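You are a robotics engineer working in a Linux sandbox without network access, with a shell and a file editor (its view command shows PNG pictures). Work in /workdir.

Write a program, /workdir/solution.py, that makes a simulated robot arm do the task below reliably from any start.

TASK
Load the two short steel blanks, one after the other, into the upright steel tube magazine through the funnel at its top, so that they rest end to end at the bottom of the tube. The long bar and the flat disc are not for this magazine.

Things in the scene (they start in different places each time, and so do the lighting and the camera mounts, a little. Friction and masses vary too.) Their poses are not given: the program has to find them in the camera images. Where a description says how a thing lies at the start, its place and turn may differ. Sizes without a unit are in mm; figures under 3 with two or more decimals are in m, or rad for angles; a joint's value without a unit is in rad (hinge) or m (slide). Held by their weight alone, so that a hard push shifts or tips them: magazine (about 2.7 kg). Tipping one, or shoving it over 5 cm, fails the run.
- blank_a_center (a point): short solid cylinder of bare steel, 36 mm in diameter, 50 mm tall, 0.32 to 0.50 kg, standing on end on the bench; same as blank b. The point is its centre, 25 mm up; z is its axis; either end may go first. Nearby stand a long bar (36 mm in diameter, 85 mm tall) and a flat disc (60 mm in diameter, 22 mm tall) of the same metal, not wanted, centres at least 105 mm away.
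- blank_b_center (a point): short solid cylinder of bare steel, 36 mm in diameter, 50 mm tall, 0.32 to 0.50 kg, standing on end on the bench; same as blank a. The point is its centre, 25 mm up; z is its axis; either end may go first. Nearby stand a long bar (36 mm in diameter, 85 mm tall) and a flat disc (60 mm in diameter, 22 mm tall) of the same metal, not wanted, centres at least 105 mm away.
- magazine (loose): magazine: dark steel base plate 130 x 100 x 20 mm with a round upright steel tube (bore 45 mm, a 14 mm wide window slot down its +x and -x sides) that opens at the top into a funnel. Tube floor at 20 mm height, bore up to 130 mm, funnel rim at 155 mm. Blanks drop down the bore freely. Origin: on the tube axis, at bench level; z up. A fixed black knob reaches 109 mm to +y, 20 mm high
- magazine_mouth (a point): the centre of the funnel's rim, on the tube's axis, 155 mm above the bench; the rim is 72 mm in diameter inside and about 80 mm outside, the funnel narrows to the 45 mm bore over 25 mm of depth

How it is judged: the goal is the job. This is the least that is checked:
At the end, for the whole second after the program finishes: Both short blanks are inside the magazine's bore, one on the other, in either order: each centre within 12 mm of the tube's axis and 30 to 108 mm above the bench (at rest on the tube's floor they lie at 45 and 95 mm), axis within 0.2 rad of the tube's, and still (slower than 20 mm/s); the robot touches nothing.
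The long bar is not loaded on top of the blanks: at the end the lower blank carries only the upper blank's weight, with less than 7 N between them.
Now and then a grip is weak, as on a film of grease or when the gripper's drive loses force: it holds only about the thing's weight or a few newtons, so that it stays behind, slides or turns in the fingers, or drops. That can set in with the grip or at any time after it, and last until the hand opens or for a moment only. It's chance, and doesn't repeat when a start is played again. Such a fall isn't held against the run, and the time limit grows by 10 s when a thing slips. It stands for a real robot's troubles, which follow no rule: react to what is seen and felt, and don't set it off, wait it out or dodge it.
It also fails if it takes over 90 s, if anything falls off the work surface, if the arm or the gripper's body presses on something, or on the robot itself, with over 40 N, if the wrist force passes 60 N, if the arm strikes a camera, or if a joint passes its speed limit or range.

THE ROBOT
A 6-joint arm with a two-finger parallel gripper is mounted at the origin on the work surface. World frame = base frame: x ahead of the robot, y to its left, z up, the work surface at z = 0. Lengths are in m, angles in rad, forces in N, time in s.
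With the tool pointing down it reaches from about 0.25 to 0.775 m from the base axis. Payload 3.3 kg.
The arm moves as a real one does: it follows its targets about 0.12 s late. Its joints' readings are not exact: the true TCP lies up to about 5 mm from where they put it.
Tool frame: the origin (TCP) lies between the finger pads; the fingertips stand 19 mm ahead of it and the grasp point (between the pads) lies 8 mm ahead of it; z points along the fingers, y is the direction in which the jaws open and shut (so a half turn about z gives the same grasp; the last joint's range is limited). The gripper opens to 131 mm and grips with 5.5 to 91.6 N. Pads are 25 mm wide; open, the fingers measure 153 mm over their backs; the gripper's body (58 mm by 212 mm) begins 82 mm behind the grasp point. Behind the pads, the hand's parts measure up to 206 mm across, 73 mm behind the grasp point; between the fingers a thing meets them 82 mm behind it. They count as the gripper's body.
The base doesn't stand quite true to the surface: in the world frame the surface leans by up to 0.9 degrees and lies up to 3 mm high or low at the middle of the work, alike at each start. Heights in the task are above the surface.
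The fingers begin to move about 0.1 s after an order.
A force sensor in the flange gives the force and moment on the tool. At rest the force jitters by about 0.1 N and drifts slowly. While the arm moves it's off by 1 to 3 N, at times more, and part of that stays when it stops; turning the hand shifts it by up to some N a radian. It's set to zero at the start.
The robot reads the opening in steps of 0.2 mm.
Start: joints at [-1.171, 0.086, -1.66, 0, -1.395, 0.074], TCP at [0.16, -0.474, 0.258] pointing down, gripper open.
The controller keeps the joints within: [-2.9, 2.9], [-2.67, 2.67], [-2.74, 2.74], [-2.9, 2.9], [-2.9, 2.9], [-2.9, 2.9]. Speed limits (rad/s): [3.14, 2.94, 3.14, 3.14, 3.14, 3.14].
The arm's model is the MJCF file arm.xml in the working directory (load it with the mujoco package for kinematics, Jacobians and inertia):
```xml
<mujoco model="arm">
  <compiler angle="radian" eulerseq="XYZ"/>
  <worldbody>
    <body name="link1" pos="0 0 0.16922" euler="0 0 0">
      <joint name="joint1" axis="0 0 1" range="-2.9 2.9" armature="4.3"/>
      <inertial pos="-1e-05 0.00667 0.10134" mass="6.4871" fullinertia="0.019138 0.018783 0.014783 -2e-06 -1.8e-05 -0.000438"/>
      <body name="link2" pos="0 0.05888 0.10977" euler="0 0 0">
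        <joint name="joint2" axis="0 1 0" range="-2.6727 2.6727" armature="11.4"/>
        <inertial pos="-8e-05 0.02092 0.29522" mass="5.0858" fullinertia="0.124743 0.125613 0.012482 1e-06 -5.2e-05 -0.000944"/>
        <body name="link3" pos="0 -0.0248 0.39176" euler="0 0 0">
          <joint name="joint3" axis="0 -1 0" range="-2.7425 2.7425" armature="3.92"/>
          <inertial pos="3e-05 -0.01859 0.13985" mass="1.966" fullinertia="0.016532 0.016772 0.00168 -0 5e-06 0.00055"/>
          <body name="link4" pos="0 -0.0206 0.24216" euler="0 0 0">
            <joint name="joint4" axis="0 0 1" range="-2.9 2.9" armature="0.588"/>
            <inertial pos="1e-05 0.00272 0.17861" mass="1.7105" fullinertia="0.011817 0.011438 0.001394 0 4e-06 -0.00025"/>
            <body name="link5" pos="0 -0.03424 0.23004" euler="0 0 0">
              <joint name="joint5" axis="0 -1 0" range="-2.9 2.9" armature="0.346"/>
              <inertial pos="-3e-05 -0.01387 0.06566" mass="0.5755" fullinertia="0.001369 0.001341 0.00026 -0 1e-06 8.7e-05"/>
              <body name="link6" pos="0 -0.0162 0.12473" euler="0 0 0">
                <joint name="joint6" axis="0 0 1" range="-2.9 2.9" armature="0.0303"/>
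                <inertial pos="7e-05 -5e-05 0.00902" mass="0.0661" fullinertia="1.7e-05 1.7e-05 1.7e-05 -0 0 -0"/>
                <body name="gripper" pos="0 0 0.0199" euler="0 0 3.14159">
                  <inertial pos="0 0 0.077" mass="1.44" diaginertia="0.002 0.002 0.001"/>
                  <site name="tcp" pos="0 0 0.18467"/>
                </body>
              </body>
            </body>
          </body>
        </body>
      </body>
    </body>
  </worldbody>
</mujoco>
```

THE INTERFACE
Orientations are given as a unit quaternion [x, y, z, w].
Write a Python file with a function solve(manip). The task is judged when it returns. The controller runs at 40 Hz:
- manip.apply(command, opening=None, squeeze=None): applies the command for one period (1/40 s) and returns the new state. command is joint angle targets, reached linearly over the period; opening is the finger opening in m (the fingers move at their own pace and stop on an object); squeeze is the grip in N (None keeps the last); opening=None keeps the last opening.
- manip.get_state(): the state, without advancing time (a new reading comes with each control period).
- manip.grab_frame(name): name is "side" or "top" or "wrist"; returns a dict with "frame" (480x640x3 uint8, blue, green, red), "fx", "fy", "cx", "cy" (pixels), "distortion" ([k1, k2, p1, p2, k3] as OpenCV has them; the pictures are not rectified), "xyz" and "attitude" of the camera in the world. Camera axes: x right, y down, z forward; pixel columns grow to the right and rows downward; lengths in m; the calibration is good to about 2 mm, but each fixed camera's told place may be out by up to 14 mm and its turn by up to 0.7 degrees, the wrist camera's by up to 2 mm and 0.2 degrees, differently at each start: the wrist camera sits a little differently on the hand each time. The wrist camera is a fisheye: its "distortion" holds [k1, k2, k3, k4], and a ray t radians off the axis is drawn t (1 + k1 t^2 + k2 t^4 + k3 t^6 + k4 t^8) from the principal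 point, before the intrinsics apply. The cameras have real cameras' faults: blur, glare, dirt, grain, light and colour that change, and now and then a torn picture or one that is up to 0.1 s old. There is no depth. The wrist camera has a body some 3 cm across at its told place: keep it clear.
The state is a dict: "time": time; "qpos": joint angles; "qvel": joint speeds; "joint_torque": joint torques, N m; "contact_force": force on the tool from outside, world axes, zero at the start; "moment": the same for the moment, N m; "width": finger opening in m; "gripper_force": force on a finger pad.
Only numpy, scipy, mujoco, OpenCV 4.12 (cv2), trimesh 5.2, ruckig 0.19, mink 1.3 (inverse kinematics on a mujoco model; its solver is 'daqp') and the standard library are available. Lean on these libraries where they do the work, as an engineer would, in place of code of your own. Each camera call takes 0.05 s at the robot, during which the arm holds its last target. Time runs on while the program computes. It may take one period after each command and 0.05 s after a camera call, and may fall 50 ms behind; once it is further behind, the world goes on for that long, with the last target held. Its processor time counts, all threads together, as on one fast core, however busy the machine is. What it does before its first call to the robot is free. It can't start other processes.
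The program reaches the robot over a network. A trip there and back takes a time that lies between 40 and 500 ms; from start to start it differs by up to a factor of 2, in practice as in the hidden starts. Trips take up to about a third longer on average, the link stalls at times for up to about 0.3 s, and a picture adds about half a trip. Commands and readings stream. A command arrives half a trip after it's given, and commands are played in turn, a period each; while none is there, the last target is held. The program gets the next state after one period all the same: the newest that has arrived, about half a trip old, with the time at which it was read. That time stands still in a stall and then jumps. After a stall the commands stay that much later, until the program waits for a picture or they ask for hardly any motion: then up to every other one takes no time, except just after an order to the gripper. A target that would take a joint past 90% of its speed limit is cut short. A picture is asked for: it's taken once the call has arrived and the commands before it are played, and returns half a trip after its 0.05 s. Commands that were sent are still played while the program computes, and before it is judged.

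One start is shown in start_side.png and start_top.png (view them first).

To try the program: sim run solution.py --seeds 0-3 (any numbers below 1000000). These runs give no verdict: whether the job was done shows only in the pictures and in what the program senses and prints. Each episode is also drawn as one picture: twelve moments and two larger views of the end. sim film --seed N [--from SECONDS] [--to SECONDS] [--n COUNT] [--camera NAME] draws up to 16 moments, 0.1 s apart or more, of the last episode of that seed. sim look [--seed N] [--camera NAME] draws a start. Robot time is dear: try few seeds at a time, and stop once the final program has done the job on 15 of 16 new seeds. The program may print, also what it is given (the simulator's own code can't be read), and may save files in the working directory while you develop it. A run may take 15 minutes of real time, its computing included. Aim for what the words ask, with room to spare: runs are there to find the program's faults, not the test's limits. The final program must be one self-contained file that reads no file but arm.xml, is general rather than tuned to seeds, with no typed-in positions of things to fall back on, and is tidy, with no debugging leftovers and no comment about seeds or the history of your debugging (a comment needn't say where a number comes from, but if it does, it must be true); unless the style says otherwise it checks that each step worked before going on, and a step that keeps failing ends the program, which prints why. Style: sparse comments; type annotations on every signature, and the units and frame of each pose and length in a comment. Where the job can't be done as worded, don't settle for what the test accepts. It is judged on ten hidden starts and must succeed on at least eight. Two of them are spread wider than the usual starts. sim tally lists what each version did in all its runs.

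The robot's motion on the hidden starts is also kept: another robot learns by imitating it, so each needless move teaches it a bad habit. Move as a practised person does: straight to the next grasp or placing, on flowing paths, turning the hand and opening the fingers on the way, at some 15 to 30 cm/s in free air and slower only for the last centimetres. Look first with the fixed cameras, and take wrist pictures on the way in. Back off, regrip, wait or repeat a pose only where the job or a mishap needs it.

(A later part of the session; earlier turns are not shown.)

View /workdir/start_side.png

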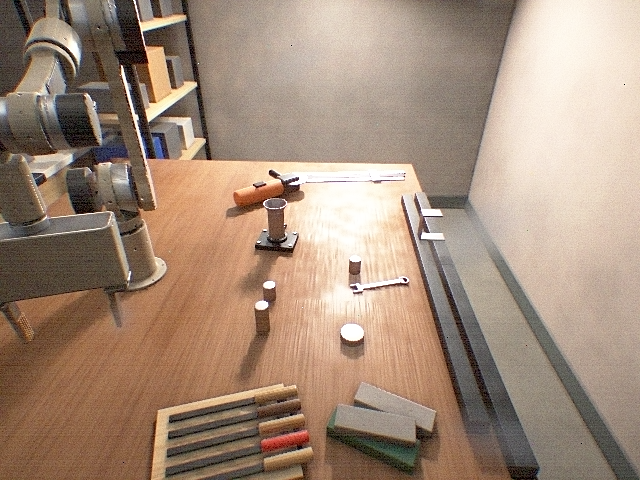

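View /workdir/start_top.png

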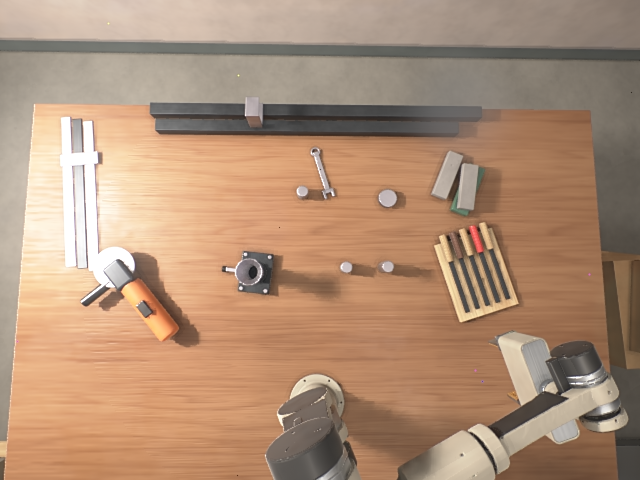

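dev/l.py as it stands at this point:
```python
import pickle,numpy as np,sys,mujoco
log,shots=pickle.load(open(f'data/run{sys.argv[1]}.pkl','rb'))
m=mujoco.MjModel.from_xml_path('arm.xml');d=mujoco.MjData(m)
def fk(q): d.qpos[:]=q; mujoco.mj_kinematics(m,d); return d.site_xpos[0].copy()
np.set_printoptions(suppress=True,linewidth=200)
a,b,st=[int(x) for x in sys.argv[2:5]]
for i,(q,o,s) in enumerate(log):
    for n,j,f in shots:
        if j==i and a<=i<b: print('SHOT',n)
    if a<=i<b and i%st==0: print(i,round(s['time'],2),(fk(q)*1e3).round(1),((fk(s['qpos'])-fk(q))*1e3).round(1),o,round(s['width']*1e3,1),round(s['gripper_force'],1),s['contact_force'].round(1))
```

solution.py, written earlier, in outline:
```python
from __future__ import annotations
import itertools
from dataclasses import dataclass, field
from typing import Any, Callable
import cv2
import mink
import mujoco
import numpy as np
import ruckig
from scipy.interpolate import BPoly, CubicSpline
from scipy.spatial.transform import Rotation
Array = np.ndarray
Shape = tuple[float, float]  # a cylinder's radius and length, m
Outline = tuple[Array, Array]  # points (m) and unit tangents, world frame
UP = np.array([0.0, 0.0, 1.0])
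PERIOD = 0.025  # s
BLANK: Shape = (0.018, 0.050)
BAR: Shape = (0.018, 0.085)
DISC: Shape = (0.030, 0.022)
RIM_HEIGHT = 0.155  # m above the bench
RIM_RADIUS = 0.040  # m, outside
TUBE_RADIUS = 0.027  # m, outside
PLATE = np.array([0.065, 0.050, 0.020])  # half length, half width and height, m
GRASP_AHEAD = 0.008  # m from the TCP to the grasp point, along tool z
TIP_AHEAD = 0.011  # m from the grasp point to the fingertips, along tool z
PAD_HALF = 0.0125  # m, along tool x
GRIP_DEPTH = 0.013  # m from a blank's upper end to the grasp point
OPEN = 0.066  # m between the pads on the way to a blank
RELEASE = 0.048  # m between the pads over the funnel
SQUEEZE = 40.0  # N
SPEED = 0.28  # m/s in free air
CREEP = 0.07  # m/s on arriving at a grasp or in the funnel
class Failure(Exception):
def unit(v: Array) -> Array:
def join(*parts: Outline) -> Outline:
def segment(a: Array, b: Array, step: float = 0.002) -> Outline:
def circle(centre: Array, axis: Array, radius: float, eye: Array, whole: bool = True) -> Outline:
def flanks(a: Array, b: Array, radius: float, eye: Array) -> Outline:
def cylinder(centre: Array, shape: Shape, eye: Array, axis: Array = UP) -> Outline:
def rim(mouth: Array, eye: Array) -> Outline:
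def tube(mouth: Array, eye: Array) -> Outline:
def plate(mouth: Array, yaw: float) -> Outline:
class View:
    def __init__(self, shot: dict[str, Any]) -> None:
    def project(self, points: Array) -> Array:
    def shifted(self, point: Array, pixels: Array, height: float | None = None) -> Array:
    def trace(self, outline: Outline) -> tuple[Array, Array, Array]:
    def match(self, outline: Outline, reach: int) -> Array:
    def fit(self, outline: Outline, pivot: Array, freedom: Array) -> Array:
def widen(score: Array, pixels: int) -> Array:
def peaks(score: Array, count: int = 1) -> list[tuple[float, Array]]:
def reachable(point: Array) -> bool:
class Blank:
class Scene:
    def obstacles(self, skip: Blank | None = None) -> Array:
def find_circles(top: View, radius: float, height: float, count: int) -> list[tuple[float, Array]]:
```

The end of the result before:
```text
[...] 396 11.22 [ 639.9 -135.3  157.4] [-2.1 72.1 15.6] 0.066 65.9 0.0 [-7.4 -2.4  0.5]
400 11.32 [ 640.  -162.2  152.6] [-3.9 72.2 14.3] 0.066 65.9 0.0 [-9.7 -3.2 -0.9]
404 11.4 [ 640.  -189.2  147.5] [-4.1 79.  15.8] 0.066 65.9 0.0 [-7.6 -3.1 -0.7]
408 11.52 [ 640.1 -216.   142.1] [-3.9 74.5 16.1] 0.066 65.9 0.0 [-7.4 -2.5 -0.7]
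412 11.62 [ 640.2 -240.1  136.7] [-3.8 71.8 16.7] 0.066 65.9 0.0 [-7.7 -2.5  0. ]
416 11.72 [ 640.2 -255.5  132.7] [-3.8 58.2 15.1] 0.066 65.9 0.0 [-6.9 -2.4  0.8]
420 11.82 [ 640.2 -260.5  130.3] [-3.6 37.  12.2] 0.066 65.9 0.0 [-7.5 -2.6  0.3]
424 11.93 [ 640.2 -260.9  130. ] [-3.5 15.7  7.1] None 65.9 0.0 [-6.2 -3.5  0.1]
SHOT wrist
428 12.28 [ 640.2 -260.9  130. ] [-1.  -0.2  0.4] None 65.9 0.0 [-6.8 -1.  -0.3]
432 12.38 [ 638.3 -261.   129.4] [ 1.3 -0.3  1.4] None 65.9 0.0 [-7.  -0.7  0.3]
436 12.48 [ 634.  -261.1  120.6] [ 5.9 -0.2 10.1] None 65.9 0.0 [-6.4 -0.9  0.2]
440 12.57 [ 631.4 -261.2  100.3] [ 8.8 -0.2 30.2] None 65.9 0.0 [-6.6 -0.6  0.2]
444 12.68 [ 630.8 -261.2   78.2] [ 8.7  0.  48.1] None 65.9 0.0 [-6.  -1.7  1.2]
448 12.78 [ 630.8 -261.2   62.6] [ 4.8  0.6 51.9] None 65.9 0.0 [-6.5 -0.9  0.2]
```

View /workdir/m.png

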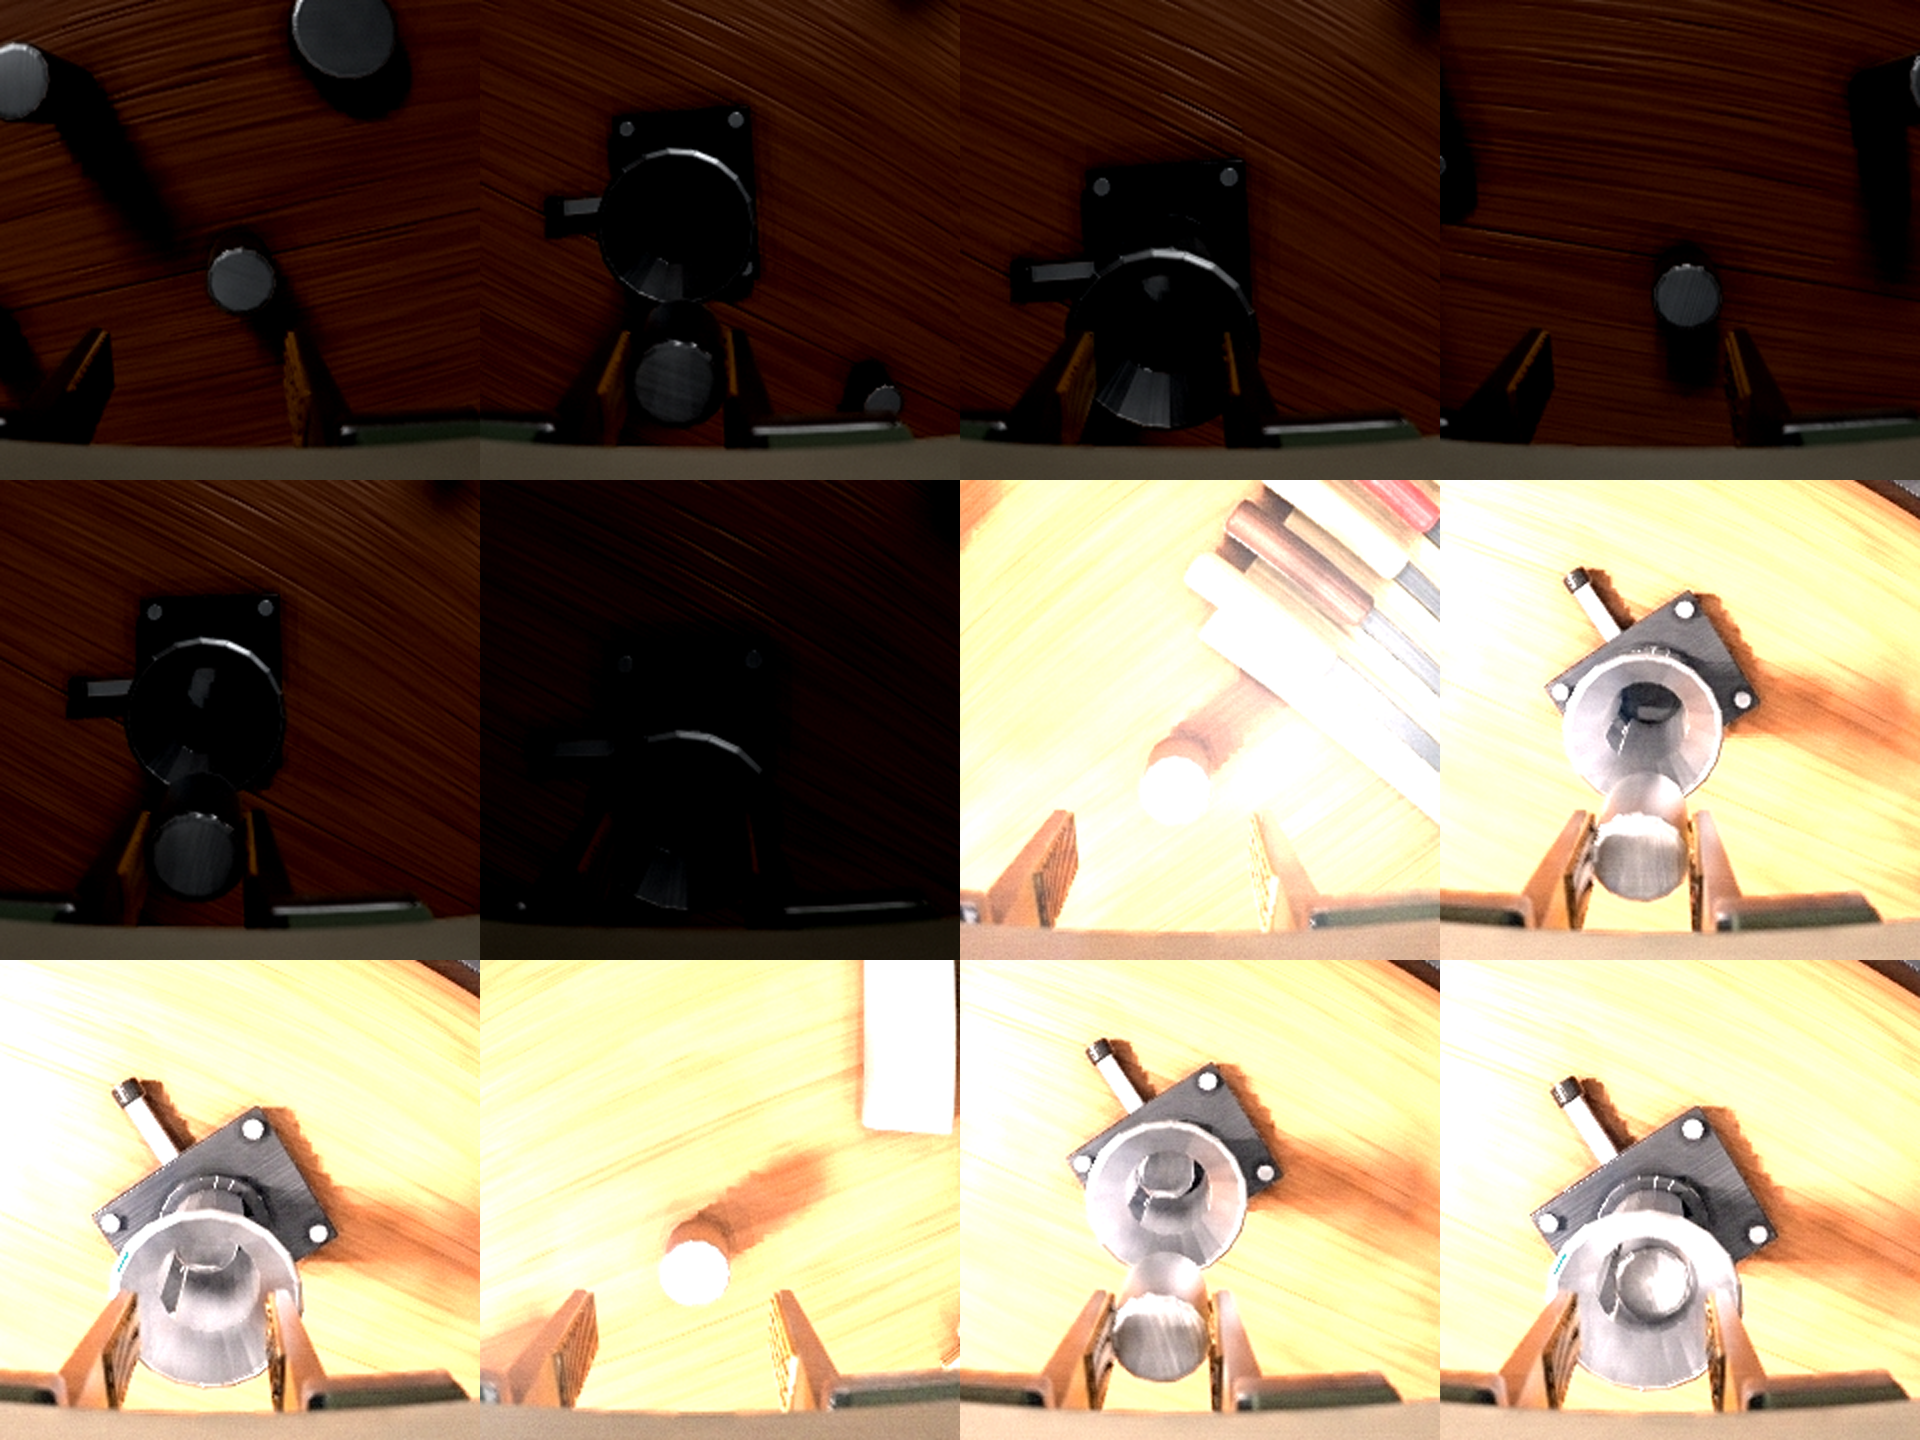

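```bash
cd /workdir; cat > dev/r.py <<'E'
import sys,pickle,cv2,numpy as np
sys.path.insert(0,'.')
from solution import *
np.set_printoptions(precision=1,suppress=True,linewidth=200)
ims=[]
for k,m in [(1,[.6388,.2854,.155]),(0,[.5339,.2537,.155])]:
    log,shots=pickle.load(open(f'data/run{k}.pkl','rb')); w=[f for n,i,f in shots if n=='wrist']; m=np.array(m)
    for j in (1,2,4,5):
        v=View(w[j]); F=np.diag([.01,.01,.02,0,0,.05])[[0,1,2,5]]
        y=max(np.arange(0,np.pi,.04),key=lambda y:v.match(plate(m,y),3).max())
        print(k,j,'plate',(m+v.fit(plate(m,y),m,F)[:3])*1e3,*[f'r{r}: {(m+v.fit(circle(m,UP,r,v.eye),m,F[:3])[:3])*1e3}' for r in (.036,.040)])
        f=w[j]['frame']; f=np.uint8(255*(f/255.)**(0.4 if k==0 else 2))
        c=v.project(m)[0].astype(int)-[70,85]; im=cv2.resize(f[c[1]:c[1]+150,c[0]:c[0]+140],None,fx=3.4,fy=3.4,interpolation=cv2.INTER_CUBIC)
        for o in (plate(m,y),circle(m,UP,.036,v.eye),circle(m,UP,.04,v.eye),circle(m-.025*UP,UP,.0225,v.eye)):
            for p in (v.project(o[0])-c+.5)*3.4-.5: cv2.circle(im,(int(round(p[0])),int(round(p[1]))),0,(0,255,0))
        ims.append(im)
cv2.imwrite('m.png',np.vstack([np.hstack(ims[i:i+4]) for i in range(0,len(ims),4)]))
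E
python dev/r.py; python dev/l.py 0 100 330 3
```

View /workdir/m.png

```text
1 1 plate [636.4 285.5 146.2] r0.036: [639.4 286.6 161.7] r0.04: [637.2 285.4 144.2]
1 2 plate [636.5 285.2 146.4] r0.036: [639.2 283.7 149.9] r0.04: [637.4 284.5 144.7]
1 4 plate [636.5 285.1 144.7] r0.036: [642.4 286.3 165.3] r0.04: [637.  285.4 139.8]
1 5 plate [636.7 285.2 147.1] r0.036: [644.3 285.8 158.6] r0.04: [637.6 284.5 146. ]
0 1 plate [532.1 254.4 153. ] r0.036: [534.1 253.9 153.2] r0.04: [532.5 253.7 142.6]
0 2 plate [533.2 256.  164.4] r0.036: [536.8 253.  155.9] r0.04: [532.2 253.2 144. ]
0 4 plate [531.9 254.4 155. ] r0.036: [535.  253.5 164.4] r0.04: [532.3 253.6 142.1]
0 5 plate [537.2 253.2 152.5] r0.036: [535.4 254.4 153.4] r0.04: [535.5 254.8 161.2]
102 3.37 [ 470.  -108.2  127.7] [-2.8  8.   2.8] None 65.9 0.0 [1.7 5.2 0.3]
105 3.45 [ 472.3 -116.   118.2] [-5.1 15.8 12.1] None 65.9 0.0 [1.6 5.5 0.2]
108 3.52 [ 473.7 -120.4  101.3] [-6.  20.1 28.8] None 65.9 0.0 [2.1 6.1 0. ]
111 3.62 [ 474.  -121.4   84.4] [-4.6 18.2 44.9] None 65.9 0.0 [ 2.3  5.6 -0.2]
114 3.67 [ 474.  -121.6   71.5] [-2.7 14.2 55.8] None 65.9 0.0 [1.3 5.8 0.9]
117 3.76 [ 474.  -121.6   61.7] [ 1.   6.5 55.9] None 65.9 0.0 [ 1.7  5.2 -0.1]
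120 3.83 [ 474.  -121.6   54.4] [ 4.6  1.5 48.7] None 65.9 0.0 [2.7 4.1 0.6]
123 3.91 [ 474.1 -121.6   49.5] [ 4.4 -0.1 36.8] None 65.9 0.0 [ 1.5  4.7 -0.7]
126 3.98 [ 474.1 -121.6   46.4] [ 3.  -0.2 25.7] None 65.9 0.0 [ 1.4  5.3 -1.1]
129 4.07 [ 474.1 -121.6   44.9] [ 2.5 -0.1 16.1] None 65.9 0.0 [ 2.7  6.1 -0.6]
132 4.12 [ 474.  -121.6   44.5] [ 2.1 -0.1 11. ] None 65.9 0.0 [ 2.   4.2 -0.5]
135 4.21 [ 474.  -121.6   44.5] [1.6 0.  5.6] 0.0 65.9 0.0 [ 2.4  4.5 -0.9]
138 4.29 [ 474.  -121.6   44.5] [1.1 0.1 2.4] 0.0 65.9 0.0 [1.9 5.6 0. ]
141 4.36 [ 474.  -121.6   44.5] [0.9 0.1 1.2] 0.0 65.9 0.0 [ 1.7  5.5 -0.5]
144 4.43 [ 474.  -121.6   44.5] [0.8 0.1 0.8] 0.0 65.9 0.0 [ 1.6  4.9 -0.3]
147 4.51 [ 474.  -121.6   44.5] [ 0.7 -0.1  0.7] 0.0 58.1 0.0 [ 1.8  4.7 -0.4]
150 4.58 [ 474.  -121.6   44.5] [ 0.6 -0.1  0.6] 0.0 42.6 0.0 [ 1.9  4.9 -0.1]
153 4.66 [ 474.  -121.6   44.5] [ 0.5 -0.2  0.6] 0.0 35.1 40.0 [2.  4.5 1. ]
156 4.74 [ 474.  -121.6   44.5] [ 0.5 -0.2  0.6] 0.0 35.1 40.0 [2.1 4.7 0.8]
159 4.81 [ 474.  -121.6   44.5] [ 0.5 -0.2  0.6] 0.0 35.1 40.0 [2.1 4.9 1.9]
162 4.88 [ 474.  -121.6   44.5] [ 0.5 -0.2  0.6] 0.0 35.1 40.0 [1.6 4.9 3.5]
165 4.94 [ 474.  -121.6   44.5] [ 0.5 -0.2  0.6] 0.0 35.1 40.0 [2.1 5.2 3.8]
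168 5.03 [ 474.  -121.6   44.6] [ 0.5 -0.2  0.4] None 35.1 40.0 [1.5 5.2 7. ]
171 5.09 [ 474.1 -121.6   46.6] [ 0.5 -0.2 -1.6] None 35.1 40.0 [1.4 5.3 9.4]
174 5.18 [ 474.1 -121.1   53.3] [ 0.5 -0.7 -8.3] None 35.1 40.0 [1.4 5.5 9.4]
177 5.26 [ 474.3 -118.8   65.7] [  0.3  -3.  -20.7] None 35.1 40.0 [1.4 5.4 9.5]
180 5.33 [ 474.8 -112.5   82.3] [ -0.3  -9.2 -37.3] None 35.1 40.0 [1.4 5.2 9.5]
183 5.41 [ 475.7 -102.1   99.3] [ -1.9 -19.6 -53.9] None 35.1 40.0 [ 3.2  4.  -4.8]
186 5.49 [476.9 -88.8 114.8] [ -7.7 -32.  -63.8] None 35.1 40.0 [ 1.3  4.1 -6.9]
189 5.55 [478.2 -73.6 128.6] [-10.3 -45.2 -68.2] None 35.1 40.0 [ 1.6  3.5 -5.4]
192 5.62 [479.6 -57.4 140.9] [-10.1 -55.7 -63.8] None 35.1 40.0 [ 1.3  4.  -4. ]
195 5.72 [481.1 -40.3 151.9] [ -8.7 -60.2 -53.2] None 35.1 40.0 [ 1.4  4.1 -4.1]
198 5.79 [482.6 -22.6 161.9] [ -8.3 -64.3 -47.5] None 35.1 40.0 [ 2.1  5.1 -3.5]
201 5.86 [484.2  -4.6 171. ] [ -8.4 -68.8 -44.5] None 35.1 40.0 [ 2.3  4.6 -3.1]
204 5.93 [485.8  13.9 179.4] [ -8.5 -70.9 -40.8] None 35.1 40.0 [ 2.2  5.  -3.6]
207 5.99 [487.4  32.6 187.1] [ -8.9 -76.3 -40.1] None 35.1 40.0 [ 0.9  4.7 -3.1]
210 6.07 [489.   51.5 194.2] [ -8.9 -77.7 -37.3] None 35.1 40.0 [ 2.6  4.9 -2.5]
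213 6.16 [490.7  70.7 200.8] [ -8.4 -74.8 -32.8] None 35.1 40.0 [ 2.4  6.1 -4.2]
216 6.23 [492.3  90.  206.9] [ -8.3 -75.7 -30.8] None 35.1 40.0 [ 1.6  7.1 -3.4]
219 6.31 [494.  109.4 212.6] [ -8.2 -76.5 -28.7] None 35.1 40.0 [ 2.1  5.7 -4.2]
222 6.38 [495.7 129.  217.9] [ -7.9 -77.2 -25.7] None 35.1 40.0 [ 1.   6.6 -3.4]
225 6.44 [497.4 148.8 222.7] [ -8.  -82.1 -24.3] None 35.1 40.0 [ 2.3  6.8 -2.8]
228 6.53 [499.2 168.6 227.1] [ -7.3 -78.4 -20.4] None 35.1 40.0 [ 1.7  7.2 -3.7]
231 6.61 [500.9 188.6 230.9] [ -7.2 -78.9 -18.7] None 35.1 40.0 [ 0.9  7.  -4.4]
234 6.68 [502.5 207.3 234. ] [ -7.1 -78.1 -16.7] None 35.1 40.0 [ 0.2  6.  -3.9]
237 6.77 [503.8 222.  235.6] [ -6.3 -70.9 -13.1] None 35.1 40.0 [ 1.1  7.2 -2.8]
240 6.83 [504.5 231.  236.2] [ -5.6 -65.  -10.5] None 35.1 40.0 [ 0.6  7.9 -4.3]
243 6.9 [504.8 234.2 235.3] [ -4.2 -49.7  -6. ] None 35.1 40.0 [ 1.2  7.4 -4.3]
246 6.98 [504.9 234.6 235. ] [ -2.3 -30.2  -2.5] None 35.1 40.0 [ 0.7  8.4 -3.3]
249 7.06 [504.9 234.6 235. ] [ -0.8 -15.8  -1. ] None 35.1 40.0 [ 1.1  8.9 -3.4]
SHOT wrist
252 7.41 [504.9 234.6 235. ] [-0.3 -1.4 -0.8] None 35.1 40.0 [ 0.4  7.3 -3.2]
255 7.47 [505.8 235.2 235. ] [-1.  -1.7 -0.5] None 35.1 40.0 [ 0.1  7.8 -3.4]
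258 7.56 [509.7 237.8 234.8] [-4.8 -3.9  0. ] None 35.1 40.0 [ 0.2  7.7 -3.4]
261 7.63 [518.2 243.3 233.1] [-13.3  -9.2   1.9] None 35.1 40.0 [ 0.6  8.1 -3.7]
264 7.71 [529.2 250.6 225.6] [-24.1 -16.    9.8] None 35.1 40.0 [ 0.4  7.7 -3.4]
267 7.78 [533.5 253.3 211.8] [-26.3 -17.3  23.9] None 35.1 40.0 [-0.9  6.3 -3.1]
270 7.85 [533.9 253.6 200.1] [-21.9 -14.4  35.5] None 35.1 40.0 [-1.4  7.6 -2.8]
273 7.94 [533.9 253.6 191.3] [-11.2  -7.3  40.6] None 35.1 40.0 [1.8 7.8 0.3]
276 8.01 [533.9 253.7 185. ] [-3.8 -2.5 38.1] None 35.1 40.0 [ 1.8  9.7 -1.2]
279 8.08 [533.9 253.7 180.7] [ 0.7  0.4 28.9] None 35.1 40.0 [ 2.1  8.9 -3.8]
282 8.15 [533.9 253.7 177.9] [ 0.9  0.5 21.2] None 35.1 40.0 [ 1.4  8.2 -4.1]
285 8.23 [533.9 253.7 176.6] [-0.3 -0.2 13. ] None 35.1 40.0 [ 0.   8.7 -5. ]
288 8.31 [533.9 253.7 176.2] [-0.6 -0.3  8. ] None 35.1 40.0 [ 0.3  8.  -3.9]
291 8.37 [533.9 253.7 176.2] [-0.3 -0.2  5.3] 0.048 35.1 40.0 [-0.1  7.7 -3. ]
294 8.46 [533.9 253.7 176.2] [0.  0.  2.4] 0.048 35.1 40.0 [ 0.4  8.2 -3.8]
297 8.51 [533.9 253.7 176.2] [0.1 0.1 1.5] 0.048 35.1 40.0 [ 0.6  7.9 -3.4]
300 8.61 [533.9 253.7 176.2] [0.1 0.1 0.8] 0.048 35.1 40.0 [ 0.4  8.2 -3.3]
303 8.68 [533.9 253.7 176.2] [0.2 0.1 0.7] 0.048 41.4 0.0 [0.4 8.2 0.1]
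306 8.76 [533.9 253.7 176.2] [0.3 0.2 0.7] 0.048 46.7 0.0 [0.5 8.2 0.6]
309 8.82 [533.9 253.7 176.2] [0.3 0.2 0.7] 0.048 47.7 0.0 [0.3 8.  0.5]
312 8.91 [533.9 253.7 176.2] [0.3 0.2 0.7] 0.048 47.9 0.0 [0.3 8.  0.3]
SHOT wrist
315 9.28 [533.9 253.7 176.3] [-0.  -0.  -0.1] None 48.1 0.0 [0.5 8.2 0.3]
318 9.36 [534.  253.7 177.3] [-0.  -0.  -1.2] None 48.1 0.0 [0.5 8.1 0.4]
321 9.43 [533.7 252.9 182.2] [ 0.3  0.7 -6. ] None 48.1 0.0 [0.4 8.3 0.4]
324 9.5 [531.3 247.1 190.8] [  2.6   6.5 -14.6] None 48.1 0.0 [0.6 8.4 0.5]
327 9.57 [525.6 232.8 195.6] [  8.4  20.8 -19.4] 0.066 48.1 0.0 [0.6 8.1 0.7]
```

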